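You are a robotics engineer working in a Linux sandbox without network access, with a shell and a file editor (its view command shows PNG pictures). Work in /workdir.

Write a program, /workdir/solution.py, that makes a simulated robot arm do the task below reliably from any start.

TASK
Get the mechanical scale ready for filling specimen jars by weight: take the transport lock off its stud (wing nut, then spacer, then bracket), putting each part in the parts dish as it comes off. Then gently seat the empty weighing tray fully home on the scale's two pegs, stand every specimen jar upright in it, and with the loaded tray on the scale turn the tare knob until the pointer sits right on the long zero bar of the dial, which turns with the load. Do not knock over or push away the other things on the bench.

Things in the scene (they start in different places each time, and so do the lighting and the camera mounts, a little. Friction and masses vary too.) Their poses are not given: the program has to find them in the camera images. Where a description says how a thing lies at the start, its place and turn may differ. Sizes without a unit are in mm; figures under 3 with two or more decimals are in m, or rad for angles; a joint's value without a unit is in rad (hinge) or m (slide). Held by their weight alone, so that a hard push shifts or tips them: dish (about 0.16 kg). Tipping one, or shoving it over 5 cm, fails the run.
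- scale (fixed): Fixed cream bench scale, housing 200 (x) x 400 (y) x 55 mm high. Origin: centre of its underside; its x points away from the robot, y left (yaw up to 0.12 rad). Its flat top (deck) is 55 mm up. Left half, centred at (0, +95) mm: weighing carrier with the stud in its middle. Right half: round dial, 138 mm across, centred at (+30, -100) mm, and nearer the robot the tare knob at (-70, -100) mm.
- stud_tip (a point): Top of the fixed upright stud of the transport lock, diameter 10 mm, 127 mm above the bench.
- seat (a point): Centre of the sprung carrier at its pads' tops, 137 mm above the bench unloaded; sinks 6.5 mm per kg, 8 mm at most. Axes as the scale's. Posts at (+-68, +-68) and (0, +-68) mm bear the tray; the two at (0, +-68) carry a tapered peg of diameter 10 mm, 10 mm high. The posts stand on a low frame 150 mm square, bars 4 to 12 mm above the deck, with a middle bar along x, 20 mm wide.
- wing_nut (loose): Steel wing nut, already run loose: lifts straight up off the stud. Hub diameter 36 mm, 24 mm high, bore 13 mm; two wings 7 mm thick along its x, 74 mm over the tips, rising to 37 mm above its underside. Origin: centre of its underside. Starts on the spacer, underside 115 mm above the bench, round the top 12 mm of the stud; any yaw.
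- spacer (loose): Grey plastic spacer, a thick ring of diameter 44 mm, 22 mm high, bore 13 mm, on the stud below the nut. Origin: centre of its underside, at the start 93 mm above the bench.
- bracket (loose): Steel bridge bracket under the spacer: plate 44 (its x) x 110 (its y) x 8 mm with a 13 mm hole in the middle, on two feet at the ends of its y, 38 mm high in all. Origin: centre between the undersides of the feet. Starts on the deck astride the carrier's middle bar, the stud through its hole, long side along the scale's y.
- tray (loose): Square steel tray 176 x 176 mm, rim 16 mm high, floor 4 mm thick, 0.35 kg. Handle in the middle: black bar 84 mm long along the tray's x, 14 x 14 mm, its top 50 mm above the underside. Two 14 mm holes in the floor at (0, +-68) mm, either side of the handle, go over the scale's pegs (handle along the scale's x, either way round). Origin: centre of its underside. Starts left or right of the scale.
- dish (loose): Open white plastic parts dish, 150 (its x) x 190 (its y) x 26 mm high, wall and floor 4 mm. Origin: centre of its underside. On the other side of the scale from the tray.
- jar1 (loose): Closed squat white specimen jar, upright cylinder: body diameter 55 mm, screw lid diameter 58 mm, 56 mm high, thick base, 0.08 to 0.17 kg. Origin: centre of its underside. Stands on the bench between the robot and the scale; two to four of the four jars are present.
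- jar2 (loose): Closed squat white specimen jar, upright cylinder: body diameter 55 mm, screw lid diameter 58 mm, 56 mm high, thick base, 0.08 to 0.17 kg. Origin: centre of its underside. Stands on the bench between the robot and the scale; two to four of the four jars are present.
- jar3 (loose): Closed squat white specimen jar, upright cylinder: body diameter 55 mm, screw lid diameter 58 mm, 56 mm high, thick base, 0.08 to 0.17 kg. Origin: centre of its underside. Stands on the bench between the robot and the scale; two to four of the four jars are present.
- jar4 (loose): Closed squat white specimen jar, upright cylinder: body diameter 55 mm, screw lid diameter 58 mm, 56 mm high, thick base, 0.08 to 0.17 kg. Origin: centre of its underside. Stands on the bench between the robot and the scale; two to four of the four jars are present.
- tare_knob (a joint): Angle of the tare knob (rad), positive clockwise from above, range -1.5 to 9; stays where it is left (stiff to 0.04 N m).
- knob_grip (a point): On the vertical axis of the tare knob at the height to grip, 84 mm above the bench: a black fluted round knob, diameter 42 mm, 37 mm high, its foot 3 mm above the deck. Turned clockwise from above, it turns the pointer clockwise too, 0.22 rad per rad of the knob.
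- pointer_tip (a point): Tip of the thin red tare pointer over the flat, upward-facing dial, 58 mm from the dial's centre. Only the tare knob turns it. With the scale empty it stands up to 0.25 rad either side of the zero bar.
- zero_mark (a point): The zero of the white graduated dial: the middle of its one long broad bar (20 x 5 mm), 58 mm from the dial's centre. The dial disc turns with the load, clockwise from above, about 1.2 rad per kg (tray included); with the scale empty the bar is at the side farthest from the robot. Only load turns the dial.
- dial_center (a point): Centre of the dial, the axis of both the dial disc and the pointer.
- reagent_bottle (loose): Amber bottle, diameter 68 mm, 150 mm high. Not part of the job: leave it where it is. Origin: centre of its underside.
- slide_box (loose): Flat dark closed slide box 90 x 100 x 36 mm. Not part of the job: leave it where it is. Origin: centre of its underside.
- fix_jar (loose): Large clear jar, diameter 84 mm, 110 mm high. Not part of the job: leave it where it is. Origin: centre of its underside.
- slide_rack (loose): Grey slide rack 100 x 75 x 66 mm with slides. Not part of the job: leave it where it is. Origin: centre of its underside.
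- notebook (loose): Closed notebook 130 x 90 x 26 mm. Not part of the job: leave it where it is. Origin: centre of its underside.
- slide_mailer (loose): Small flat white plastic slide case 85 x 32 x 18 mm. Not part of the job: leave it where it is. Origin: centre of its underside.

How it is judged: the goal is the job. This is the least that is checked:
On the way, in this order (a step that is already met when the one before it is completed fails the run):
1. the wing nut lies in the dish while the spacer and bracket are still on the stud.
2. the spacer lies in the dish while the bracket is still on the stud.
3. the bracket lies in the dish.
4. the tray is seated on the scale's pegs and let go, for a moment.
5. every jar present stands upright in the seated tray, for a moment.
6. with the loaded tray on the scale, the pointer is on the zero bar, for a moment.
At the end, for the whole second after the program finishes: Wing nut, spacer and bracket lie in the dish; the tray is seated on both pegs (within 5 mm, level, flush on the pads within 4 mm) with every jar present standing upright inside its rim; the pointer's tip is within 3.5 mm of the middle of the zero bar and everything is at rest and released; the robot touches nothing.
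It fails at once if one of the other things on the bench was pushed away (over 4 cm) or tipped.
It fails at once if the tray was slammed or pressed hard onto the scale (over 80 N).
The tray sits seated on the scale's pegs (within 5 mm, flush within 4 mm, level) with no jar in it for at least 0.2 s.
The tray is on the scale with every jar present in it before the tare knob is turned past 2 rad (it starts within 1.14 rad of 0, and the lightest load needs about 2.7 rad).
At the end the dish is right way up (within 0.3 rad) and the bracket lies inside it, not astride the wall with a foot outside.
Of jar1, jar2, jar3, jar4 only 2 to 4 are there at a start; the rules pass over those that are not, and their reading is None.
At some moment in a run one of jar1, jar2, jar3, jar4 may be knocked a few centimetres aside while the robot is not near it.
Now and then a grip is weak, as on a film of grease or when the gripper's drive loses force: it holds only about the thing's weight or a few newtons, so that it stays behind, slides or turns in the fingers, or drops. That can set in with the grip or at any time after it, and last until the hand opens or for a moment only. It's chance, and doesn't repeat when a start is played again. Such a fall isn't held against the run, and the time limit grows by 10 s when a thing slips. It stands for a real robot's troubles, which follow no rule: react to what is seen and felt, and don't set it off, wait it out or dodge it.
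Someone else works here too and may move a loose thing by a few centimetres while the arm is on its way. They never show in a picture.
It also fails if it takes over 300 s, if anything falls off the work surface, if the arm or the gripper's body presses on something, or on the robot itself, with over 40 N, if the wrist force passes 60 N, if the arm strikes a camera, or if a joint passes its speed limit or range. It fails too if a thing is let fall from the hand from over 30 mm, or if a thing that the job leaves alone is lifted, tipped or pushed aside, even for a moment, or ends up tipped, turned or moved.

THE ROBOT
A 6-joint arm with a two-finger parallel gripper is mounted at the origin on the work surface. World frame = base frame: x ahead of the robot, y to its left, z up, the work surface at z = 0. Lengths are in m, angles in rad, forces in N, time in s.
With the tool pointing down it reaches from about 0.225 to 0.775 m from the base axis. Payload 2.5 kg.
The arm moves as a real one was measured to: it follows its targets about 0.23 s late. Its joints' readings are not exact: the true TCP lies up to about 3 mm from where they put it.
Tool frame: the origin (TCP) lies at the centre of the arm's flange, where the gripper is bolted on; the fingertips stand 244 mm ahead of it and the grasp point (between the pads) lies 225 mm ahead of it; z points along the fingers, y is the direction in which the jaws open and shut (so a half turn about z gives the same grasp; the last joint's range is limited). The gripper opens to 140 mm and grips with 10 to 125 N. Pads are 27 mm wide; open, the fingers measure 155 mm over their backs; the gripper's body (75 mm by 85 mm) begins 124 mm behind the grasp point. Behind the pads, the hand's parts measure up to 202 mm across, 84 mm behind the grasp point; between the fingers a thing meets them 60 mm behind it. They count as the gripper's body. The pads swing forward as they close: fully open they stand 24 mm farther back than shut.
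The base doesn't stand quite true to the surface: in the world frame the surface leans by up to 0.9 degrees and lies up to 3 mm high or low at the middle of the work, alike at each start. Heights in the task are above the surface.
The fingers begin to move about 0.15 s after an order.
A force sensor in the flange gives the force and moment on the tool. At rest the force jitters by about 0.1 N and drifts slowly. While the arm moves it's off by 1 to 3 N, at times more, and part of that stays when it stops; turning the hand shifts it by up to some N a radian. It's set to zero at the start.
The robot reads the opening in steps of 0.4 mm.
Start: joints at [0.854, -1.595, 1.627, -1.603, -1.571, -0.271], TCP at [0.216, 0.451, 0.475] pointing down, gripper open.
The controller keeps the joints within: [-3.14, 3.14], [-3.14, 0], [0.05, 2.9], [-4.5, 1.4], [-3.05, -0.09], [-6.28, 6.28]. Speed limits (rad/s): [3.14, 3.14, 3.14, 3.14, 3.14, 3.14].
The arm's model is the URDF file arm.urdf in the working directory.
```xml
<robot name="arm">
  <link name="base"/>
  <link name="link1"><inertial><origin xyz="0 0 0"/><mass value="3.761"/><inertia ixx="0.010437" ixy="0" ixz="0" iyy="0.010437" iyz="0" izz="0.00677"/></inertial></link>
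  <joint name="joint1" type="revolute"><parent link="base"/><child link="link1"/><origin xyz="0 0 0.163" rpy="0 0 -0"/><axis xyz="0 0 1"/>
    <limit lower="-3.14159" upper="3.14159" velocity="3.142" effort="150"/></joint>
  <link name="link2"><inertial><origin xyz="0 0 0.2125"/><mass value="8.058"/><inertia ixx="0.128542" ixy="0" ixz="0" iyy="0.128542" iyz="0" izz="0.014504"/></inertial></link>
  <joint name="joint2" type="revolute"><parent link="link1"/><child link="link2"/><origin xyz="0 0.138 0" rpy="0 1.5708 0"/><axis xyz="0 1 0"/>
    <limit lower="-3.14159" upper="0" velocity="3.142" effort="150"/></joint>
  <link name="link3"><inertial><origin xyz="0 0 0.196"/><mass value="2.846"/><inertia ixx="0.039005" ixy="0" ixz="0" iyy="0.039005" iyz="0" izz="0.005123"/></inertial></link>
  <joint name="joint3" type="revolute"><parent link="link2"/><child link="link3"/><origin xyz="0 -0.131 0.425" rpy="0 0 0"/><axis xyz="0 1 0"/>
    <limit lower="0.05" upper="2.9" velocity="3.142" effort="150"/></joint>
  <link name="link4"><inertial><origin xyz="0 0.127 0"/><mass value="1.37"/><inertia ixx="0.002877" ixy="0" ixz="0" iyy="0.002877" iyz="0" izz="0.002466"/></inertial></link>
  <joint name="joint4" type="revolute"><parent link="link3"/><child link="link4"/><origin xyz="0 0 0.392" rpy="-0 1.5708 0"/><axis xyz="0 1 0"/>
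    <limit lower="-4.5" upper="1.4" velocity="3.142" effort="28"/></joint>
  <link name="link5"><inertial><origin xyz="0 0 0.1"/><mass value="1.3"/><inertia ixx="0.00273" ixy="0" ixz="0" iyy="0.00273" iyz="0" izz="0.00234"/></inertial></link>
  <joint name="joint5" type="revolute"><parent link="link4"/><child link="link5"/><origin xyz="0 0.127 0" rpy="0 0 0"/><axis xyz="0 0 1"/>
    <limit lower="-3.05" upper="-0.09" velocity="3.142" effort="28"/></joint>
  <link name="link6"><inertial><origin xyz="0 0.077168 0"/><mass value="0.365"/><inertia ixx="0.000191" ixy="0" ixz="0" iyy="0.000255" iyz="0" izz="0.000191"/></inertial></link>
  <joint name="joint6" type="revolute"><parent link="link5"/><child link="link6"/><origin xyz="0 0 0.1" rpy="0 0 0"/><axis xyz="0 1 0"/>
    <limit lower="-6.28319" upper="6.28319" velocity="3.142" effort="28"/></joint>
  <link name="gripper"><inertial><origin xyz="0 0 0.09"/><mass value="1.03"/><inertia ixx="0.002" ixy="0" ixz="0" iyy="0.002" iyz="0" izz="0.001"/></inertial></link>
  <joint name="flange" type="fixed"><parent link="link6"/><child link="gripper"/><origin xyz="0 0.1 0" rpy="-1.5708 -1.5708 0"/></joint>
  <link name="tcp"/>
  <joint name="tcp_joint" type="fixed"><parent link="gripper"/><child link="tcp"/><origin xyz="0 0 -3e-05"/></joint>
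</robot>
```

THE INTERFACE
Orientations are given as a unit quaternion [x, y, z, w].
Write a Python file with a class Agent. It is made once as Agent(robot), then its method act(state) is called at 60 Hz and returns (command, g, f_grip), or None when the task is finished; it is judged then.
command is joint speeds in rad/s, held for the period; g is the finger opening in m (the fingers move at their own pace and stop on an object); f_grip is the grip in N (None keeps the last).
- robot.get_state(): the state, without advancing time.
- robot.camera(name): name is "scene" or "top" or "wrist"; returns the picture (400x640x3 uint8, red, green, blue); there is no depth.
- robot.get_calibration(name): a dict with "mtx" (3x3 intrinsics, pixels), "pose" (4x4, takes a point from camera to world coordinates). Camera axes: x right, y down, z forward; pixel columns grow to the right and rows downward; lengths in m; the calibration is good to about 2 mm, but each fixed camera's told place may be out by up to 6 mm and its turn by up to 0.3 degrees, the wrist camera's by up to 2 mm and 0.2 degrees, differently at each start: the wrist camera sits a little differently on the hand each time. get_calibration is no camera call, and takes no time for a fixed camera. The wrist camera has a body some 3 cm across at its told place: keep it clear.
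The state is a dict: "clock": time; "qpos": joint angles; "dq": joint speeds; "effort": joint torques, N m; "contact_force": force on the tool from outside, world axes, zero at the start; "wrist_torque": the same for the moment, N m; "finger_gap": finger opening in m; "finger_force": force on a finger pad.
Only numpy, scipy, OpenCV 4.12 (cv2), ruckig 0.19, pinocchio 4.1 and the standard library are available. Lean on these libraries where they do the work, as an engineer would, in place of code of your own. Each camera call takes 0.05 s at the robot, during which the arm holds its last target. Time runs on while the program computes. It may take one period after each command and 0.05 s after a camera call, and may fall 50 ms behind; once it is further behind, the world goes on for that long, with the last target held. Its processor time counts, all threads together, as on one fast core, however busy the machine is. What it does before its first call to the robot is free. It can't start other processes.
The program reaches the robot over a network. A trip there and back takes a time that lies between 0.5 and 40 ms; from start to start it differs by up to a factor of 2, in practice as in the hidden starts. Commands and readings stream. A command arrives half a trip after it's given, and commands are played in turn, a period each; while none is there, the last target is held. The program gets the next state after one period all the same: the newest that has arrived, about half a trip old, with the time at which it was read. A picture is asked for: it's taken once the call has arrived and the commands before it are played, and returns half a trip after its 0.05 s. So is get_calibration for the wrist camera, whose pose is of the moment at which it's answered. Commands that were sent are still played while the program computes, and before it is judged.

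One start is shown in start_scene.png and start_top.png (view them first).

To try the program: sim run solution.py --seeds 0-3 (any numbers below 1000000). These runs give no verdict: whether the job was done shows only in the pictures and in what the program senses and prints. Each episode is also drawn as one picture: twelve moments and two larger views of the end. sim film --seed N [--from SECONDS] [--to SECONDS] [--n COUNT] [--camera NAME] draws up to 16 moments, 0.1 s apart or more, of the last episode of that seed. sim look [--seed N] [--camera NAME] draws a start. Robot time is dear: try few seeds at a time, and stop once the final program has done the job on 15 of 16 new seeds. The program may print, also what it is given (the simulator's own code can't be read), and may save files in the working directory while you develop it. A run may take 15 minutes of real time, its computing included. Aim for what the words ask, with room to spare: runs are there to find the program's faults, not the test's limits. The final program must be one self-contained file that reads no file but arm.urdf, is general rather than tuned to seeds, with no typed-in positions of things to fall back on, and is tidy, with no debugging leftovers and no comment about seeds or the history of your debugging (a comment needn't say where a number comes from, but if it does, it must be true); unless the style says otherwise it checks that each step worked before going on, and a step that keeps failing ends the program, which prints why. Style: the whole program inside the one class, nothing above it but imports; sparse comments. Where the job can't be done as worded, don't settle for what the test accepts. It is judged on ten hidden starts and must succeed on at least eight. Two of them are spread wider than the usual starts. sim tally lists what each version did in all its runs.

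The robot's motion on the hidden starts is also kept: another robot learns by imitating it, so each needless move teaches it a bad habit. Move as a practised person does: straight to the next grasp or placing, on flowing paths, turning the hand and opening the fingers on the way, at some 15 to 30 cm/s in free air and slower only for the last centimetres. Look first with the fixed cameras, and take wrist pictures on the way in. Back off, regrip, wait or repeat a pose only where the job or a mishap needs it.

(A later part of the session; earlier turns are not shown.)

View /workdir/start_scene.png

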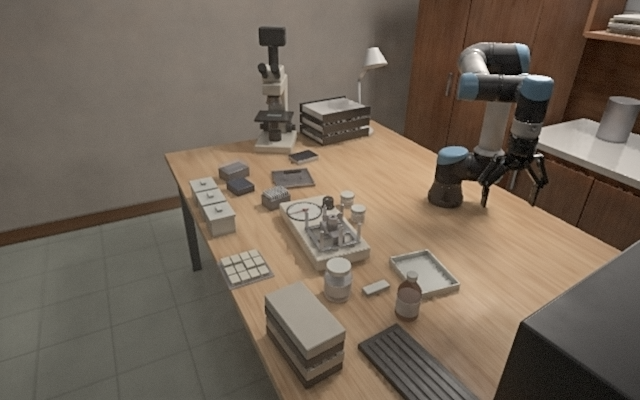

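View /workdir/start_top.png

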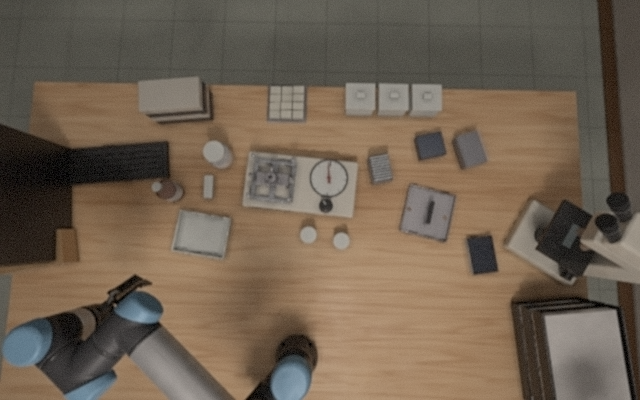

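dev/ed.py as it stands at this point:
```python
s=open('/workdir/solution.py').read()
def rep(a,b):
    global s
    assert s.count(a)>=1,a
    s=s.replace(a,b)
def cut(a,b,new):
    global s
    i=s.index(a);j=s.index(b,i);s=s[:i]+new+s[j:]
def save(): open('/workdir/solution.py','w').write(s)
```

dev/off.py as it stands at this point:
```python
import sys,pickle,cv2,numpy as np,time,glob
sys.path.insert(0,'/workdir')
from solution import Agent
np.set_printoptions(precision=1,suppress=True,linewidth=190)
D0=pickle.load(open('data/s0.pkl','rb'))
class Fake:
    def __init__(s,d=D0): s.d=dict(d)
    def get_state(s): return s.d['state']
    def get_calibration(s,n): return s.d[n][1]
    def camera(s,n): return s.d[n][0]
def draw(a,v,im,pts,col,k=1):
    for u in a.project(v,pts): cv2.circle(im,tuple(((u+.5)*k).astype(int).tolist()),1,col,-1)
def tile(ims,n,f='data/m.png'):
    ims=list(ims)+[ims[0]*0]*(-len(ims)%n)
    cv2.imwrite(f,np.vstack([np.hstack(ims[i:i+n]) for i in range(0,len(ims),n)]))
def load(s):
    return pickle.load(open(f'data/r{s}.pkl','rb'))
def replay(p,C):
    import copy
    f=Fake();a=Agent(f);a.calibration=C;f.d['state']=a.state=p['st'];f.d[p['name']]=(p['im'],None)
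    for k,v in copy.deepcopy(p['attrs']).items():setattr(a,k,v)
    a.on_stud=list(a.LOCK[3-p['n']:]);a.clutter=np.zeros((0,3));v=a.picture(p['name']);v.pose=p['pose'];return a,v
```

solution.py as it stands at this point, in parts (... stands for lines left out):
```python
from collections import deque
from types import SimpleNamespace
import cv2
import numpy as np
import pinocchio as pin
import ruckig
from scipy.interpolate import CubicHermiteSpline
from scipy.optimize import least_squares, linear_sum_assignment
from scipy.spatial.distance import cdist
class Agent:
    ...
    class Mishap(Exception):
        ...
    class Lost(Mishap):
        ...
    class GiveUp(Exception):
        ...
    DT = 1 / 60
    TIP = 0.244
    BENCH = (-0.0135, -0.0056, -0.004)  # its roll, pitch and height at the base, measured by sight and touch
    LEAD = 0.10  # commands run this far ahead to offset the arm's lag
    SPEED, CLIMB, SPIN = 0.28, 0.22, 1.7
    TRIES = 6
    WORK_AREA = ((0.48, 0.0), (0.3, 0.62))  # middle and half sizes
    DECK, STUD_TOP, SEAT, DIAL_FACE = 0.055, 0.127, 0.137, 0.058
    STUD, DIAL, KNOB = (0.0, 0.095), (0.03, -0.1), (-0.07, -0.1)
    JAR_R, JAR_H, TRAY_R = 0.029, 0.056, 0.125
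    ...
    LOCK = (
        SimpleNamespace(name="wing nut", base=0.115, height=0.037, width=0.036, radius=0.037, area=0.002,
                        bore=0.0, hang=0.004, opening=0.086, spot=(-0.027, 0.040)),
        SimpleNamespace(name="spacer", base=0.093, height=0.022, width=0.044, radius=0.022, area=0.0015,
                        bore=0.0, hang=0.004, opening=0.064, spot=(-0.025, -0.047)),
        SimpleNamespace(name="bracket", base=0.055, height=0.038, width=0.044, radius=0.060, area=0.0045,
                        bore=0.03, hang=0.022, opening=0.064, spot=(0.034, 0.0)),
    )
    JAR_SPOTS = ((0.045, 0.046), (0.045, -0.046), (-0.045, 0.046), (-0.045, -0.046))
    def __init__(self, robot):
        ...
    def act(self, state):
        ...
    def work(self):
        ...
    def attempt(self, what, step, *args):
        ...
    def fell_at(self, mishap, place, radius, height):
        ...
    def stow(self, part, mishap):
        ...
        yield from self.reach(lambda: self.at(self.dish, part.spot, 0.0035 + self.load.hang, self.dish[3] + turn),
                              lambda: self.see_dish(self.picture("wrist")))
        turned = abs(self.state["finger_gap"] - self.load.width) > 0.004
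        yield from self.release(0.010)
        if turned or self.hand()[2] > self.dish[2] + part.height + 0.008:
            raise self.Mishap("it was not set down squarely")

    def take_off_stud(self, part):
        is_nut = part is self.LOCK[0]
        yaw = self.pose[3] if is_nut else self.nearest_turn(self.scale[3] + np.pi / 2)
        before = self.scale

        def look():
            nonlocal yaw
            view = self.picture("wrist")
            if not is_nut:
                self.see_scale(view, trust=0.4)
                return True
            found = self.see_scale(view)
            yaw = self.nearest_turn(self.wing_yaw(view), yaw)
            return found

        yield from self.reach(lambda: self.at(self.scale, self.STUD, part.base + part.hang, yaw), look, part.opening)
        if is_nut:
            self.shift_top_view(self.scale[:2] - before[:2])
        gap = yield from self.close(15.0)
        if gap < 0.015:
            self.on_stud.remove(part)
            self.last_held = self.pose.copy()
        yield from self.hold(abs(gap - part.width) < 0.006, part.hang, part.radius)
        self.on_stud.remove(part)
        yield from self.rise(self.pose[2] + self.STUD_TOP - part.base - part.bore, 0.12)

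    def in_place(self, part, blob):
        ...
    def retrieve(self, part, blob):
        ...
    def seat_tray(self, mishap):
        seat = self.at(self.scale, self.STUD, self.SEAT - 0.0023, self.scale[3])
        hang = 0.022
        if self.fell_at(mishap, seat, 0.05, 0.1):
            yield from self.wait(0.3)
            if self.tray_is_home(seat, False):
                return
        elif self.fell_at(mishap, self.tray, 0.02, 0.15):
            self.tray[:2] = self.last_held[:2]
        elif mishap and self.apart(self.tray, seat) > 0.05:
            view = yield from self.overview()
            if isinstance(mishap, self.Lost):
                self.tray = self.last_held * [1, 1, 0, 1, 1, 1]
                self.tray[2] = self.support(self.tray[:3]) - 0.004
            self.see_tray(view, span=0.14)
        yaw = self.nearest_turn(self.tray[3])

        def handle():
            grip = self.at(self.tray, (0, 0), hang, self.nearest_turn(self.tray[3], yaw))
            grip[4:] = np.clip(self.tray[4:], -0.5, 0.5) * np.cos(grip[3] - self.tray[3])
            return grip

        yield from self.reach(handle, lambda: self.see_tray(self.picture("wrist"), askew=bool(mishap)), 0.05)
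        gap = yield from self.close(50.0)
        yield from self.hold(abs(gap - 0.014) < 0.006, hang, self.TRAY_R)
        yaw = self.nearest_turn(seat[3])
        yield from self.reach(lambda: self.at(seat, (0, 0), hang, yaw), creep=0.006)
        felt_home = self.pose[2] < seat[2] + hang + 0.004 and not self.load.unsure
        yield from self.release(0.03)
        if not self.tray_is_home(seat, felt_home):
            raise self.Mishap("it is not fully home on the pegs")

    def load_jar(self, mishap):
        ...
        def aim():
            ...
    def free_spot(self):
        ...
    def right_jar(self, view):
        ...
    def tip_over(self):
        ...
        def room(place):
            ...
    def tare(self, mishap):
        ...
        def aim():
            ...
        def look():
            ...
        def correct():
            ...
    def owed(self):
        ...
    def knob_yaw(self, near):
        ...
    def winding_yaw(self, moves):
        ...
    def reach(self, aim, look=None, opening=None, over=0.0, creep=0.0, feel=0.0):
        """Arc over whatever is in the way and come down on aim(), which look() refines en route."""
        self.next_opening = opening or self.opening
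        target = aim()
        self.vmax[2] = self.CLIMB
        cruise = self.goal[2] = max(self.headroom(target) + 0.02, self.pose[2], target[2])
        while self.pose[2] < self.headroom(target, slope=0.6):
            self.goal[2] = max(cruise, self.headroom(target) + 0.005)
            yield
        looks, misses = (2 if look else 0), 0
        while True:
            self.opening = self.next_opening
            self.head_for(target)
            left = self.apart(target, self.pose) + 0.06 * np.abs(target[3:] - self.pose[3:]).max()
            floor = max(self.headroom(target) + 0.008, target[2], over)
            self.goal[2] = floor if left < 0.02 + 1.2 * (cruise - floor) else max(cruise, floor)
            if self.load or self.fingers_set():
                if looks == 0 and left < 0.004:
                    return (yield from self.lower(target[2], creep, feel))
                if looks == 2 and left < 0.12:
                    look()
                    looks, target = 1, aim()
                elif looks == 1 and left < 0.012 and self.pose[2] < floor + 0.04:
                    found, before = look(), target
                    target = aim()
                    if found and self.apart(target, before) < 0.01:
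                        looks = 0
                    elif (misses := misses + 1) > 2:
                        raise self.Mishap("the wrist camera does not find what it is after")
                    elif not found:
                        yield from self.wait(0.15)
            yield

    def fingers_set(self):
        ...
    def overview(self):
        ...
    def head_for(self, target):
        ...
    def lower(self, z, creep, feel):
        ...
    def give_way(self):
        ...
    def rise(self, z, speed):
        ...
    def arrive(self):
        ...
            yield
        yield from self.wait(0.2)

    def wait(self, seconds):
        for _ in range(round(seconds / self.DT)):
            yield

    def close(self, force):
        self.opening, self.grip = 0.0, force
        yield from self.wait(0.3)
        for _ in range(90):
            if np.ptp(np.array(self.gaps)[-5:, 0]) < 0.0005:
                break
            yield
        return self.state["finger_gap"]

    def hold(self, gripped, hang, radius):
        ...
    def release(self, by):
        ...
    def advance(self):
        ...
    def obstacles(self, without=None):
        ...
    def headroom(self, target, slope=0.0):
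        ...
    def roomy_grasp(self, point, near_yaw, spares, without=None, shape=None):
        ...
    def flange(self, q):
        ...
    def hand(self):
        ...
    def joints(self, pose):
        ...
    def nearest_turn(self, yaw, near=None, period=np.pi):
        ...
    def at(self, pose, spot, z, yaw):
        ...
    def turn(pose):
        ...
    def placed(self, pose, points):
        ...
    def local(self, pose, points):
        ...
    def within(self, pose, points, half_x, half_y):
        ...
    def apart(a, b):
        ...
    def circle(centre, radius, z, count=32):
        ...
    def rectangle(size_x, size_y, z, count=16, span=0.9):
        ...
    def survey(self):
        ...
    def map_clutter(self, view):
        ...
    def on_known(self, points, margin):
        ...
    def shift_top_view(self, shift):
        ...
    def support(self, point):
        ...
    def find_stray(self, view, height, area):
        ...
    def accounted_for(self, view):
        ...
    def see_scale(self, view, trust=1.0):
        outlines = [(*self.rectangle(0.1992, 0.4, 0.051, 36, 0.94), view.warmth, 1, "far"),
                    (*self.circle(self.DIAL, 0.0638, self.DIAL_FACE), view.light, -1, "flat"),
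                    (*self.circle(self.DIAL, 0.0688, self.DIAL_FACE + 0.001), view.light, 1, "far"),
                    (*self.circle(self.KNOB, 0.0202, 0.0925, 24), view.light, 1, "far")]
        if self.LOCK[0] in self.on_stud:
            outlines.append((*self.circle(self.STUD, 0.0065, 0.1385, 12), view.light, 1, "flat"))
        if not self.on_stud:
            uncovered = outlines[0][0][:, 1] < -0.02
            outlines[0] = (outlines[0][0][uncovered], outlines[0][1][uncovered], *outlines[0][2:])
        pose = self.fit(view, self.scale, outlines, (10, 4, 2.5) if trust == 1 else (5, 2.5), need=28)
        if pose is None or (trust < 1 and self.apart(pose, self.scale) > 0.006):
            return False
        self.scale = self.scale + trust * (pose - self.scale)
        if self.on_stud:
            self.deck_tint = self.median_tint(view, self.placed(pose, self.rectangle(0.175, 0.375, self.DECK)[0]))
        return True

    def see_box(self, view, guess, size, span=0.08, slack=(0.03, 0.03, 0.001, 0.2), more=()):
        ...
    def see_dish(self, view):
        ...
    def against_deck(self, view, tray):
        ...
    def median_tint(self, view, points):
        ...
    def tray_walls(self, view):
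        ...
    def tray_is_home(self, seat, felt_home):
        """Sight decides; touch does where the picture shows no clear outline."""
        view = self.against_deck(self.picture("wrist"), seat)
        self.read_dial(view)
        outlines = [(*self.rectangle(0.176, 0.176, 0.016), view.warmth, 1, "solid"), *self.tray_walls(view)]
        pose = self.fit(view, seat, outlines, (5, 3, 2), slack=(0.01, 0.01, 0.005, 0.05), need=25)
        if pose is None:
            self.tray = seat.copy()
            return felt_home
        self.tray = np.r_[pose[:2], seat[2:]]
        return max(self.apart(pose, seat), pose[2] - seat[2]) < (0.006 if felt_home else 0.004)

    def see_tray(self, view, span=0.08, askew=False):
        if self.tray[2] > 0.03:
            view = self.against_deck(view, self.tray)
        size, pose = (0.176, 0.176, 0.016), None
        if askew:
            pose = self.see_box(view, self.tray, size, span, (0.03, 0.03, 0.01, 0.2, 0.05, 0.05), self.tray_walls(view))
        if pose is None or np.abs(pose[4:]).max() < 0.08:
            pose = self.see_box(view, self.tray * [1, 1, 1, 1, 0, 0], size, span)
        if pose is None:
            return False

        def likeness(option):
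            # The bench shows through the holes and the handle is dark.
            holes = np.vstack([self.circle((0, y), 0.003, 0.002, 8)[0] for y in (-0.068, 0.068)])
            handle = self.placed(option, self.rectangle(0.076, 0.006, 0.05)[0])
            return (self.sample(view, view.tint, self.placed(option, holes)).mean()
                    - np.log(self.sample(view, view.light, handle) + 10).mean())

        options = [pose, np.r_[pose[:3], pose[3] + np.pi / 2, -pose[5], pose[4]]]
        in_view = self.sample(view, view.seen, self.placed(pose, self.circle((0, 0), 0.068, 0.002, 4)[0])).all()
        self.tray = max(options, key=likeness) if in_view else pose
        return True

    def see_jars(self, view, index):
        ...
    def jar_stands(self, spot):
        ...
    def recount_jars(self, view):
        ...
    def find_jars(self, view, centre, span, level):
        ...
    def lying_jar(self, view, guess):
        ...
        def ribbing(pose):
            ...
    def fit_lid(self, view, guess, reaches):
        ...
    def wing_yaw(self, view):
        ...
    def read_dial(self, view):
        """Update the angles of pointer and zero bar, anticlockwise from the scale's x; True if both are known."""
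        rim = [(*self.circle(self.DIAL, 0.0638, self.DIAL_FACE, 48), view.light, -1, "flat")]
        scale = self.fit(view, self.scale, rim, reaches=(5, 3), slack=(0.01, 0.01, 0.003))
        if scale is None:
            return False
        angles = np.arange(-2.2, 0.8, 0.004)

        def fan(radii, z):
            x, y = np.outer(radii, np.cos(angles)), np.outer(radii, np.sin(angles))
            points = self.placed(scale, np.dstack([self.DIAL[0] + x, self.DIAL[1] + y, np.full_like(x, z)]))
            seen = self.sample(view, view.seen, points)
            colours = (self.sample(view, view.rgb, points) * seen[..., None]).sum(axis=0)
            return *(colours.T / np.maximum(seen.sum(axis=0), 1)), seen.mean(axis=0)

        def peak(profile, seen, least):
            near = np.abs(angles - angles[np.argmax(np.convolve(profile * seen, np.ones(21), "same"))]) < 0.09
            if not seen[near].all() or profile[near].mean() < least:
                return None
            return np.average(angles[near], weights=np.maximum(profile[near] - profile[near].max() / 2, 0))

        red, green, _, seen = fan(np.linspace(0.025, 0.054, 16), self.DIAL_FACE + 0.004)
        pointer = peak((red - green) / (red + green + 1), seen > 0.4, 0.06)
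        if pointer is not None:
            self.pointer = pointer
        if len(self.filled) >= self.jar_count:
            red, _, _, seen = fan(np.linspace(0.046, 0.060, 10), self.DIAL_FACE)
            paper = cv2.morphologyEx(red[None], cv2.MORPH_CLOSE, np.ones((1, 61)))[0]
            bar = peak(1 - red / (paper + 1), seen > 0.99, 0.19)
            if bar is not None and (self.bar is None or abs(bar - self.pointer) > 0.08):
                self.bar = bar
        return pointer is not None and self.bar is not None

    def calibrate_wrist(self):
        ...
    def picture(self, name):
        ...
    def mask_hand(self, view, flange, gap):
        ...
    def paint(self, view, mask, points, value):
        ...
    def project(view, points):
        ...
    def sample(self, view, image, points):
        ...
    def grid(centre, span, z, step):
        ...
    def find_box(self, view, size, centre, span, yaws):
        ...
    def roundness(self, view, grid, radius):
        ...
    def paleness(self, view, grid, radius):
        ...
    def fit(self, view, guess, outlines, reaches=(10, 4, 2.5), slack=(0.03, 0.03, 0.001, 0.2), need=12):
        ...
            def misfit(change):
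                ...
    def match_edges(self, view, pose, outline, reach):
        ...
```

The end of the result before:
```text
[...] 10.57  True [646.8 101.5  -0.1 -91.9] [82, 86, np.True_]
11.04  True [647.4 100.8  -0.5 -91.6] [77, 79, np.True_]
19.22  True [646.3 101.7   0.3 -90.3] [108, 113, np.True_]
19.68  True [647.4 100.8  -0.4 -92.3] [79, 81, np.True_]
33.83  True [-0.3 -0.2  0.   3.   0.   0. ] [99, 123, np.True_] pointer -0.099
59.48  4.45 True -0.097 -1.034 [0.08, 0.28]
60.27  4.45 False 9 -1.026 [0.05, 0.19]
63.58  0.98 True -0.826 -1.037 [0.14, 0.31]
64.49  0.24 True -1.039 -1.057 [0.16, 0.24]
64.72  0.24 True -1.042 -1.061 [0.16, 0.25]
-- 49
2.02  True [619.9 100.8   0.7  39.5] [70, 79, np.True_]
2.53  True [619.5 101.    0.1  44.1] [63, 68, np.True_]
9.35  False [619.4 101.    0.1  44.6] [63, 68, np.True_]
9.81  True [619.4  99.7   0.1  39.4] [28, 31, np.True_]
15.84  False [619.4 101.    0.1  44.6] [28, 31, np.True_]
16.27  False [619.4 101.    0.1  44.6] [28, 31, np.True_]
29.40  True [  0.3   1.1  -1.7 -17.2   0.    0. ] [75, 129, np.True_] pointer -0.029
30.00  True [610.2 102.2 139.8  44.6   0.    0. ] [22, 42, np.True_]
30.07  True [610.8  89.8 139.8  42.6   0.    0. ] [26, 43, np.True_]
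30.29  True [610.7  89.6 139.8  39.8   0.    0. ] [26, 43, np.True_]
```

```bash
cd /workdir/dev; python3 - <<'E'
from ed import *
cut("        size, pose = (0.176","        if pose is None:\n            return False\n\n        def likeness",'''        size, pose, walls = (0.176, 0.176, 0.016), None, self.tray_walls(view) if askew else ()
        if askew:
            pose = self.see_box(view, self.tray, size, span, (0.03, 0.03, 0.01, 0.2, 0.05, 0.05), walls)
        if pose is None or np.abs(pose[4:]).max() < 0.08:
            pose = self.see_box(view, self.tray * [1, 1, 1, 1, 0, 0], size, span, more=walls)
''')
rep("seen > 0.4, 0.06)","seen > 0.4, 0.045)")
cut("    def take_off_stud","        if gap < 0.015",'''    def take_off_stud(self, part):
        is_nut = part is self.LOCK[0]
        yaw = self.pose[3] if is_nut else self.nearest_turn(self.scale[3] + np.pi / 2)
        before = self.scale

        def look():
            nonlocal yaw
            view = self.picture("wrist")
            found = self.see_scale(view)
            if found:
                yaw = self.nearest_turn(self.wing_yaw(view), yaw)
            return found

        yield from self.reach(lambda: self.at(self.scale, self.STUD, part.base + part.hang, yaw),
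                              look if is_nut else None, part.opening)
        self.shift_top_view(self.scale[:2] - before[:2])
        gap = yield from self.close(15.0, lambda view: self.see_scale(view, trust=0.7 if is_nut else 0.35))
''')
rep('''    def close(self, force):
        self.opening, self.grip = 0.0, force
        yield from self.wait(0.3)
''','''    def close(self, force, see=None):
        """Shut the fingers and return their gap; see gets a steady picture from before they move."""
        self.opening, self.grip = 0.0, force
        yield from self.wait(0.1)
        if see:
            see(self.picture("wrist"))
        yield from self.wait(0.2)
''')
rep("self.close(50.0)\n","self.close(50.0, None if mishap else self.see_tray)\n")
rep('''        yield from self.reach(lambda: self.at(seat, (0, 0), hang, yaw), creep=0.006)''','''        off_middle = np.clip(self.local(self.pose, self.tray[:3])[0], -0.003, 0.003) * np.cos(yaw - seat[3])
        yield from self.reach(lambda: self.at(seat, (-off_middle, 0), hang, yaw), creep=0.006)''')
rep("looks == 1 and left < 0.012","looks == 1 and left < 0.005")
rep("(5, 2.5), need=28)","(5, 2.5), need=24)")
save()
E
cd ..; python3 dev/t_all.py t 5 11 49; cat > dev/t_p.py <<'E'
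from off import *
for s in (3,4,5,7,8,10,21,49):
  L,P,C,T=load(s)
  p=next(p for p in P if any(l.startswith(f"{p['st']['clock']:.2f} tray_is") for l in T));a,v=replay(p,C)
  sc=a.fit(v,a.scale,[(*a.circle(a.DIAL,.0638,.058,48),v.light,-1,'flat')],(5,3),(.01,.01,.003));r=[]
  for z in (0,.008):
    g=a.grid(a.DIAL,(.06,.03),.058+z,.0005);c=a.sample(v,v.rgb,a.placed(sc,g));w=np.maximum(c[...,0]-c[...,1]-15,0).ravel();q=g.reshape(-1,3)[:,:2]-a.DIAL;w*=q[:,0]>.01
    r.append(np.polyfit(q[:,0],q[:,1],1,w=np.sqrt(w))[1])
  print(s,8*r[0]/(r[0]-r[1]))
E
python3 dev/t_p.py
```

```text
-- 5
34.82  True [ 0.1  0.1  0.7 -1.3  0.   0. ] [97, 125, np.True_] pointer 0.095
35.40  True [644.6 113.  132.  -46.4   0.    0. ] [67, 132, np.True_]
35.47  False [649.6 112.  141.5 -45.4  23.3   1.1] [54, 131, np.True_]
38.37  False [-0.2 -0.   4.2 -2.9  0.   0. ] [79, 123, np.True_] pointer 0.095
-- 11
39.48  False None [65, 129, np.False_] pointer 0.027
40.03  True [619.8  69.4 137.6  61.5 141.   11.7] [75, 99, np.True_]
40.48  True [618.8  69.2 136.4  66.5 161.4  35.3] [79, 97, np.True_]
43.85  True [ 0.1  0.2 -0.5  2.9  0.   0. ] [75, 123, np.True_] pointer 0.019
-- 49
29.40  True [  0.2   1.1  -1.7 -16.8   0.    0. ] [74, 129, np.True_] pointer -0.029
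30.00  True [610.7  94.1 140.3  42.8   0.    0. ] [45, 97, np.True_]
30.07  False [619.4 101.  139.8  44.6   0.    0. ] [44, 98, np.True_]
30.29  False [619.4 101.  139.8  44.6   0.    0. ] [41, 99, np.True_]
3 4.116349022216293
4 3.586943233424062
5 3.9473997042515605
7 3.82783998246869
8 3.363636053587563
10 3.975653257221942
21 3.697161654706291
49 3.7325567272291167
```

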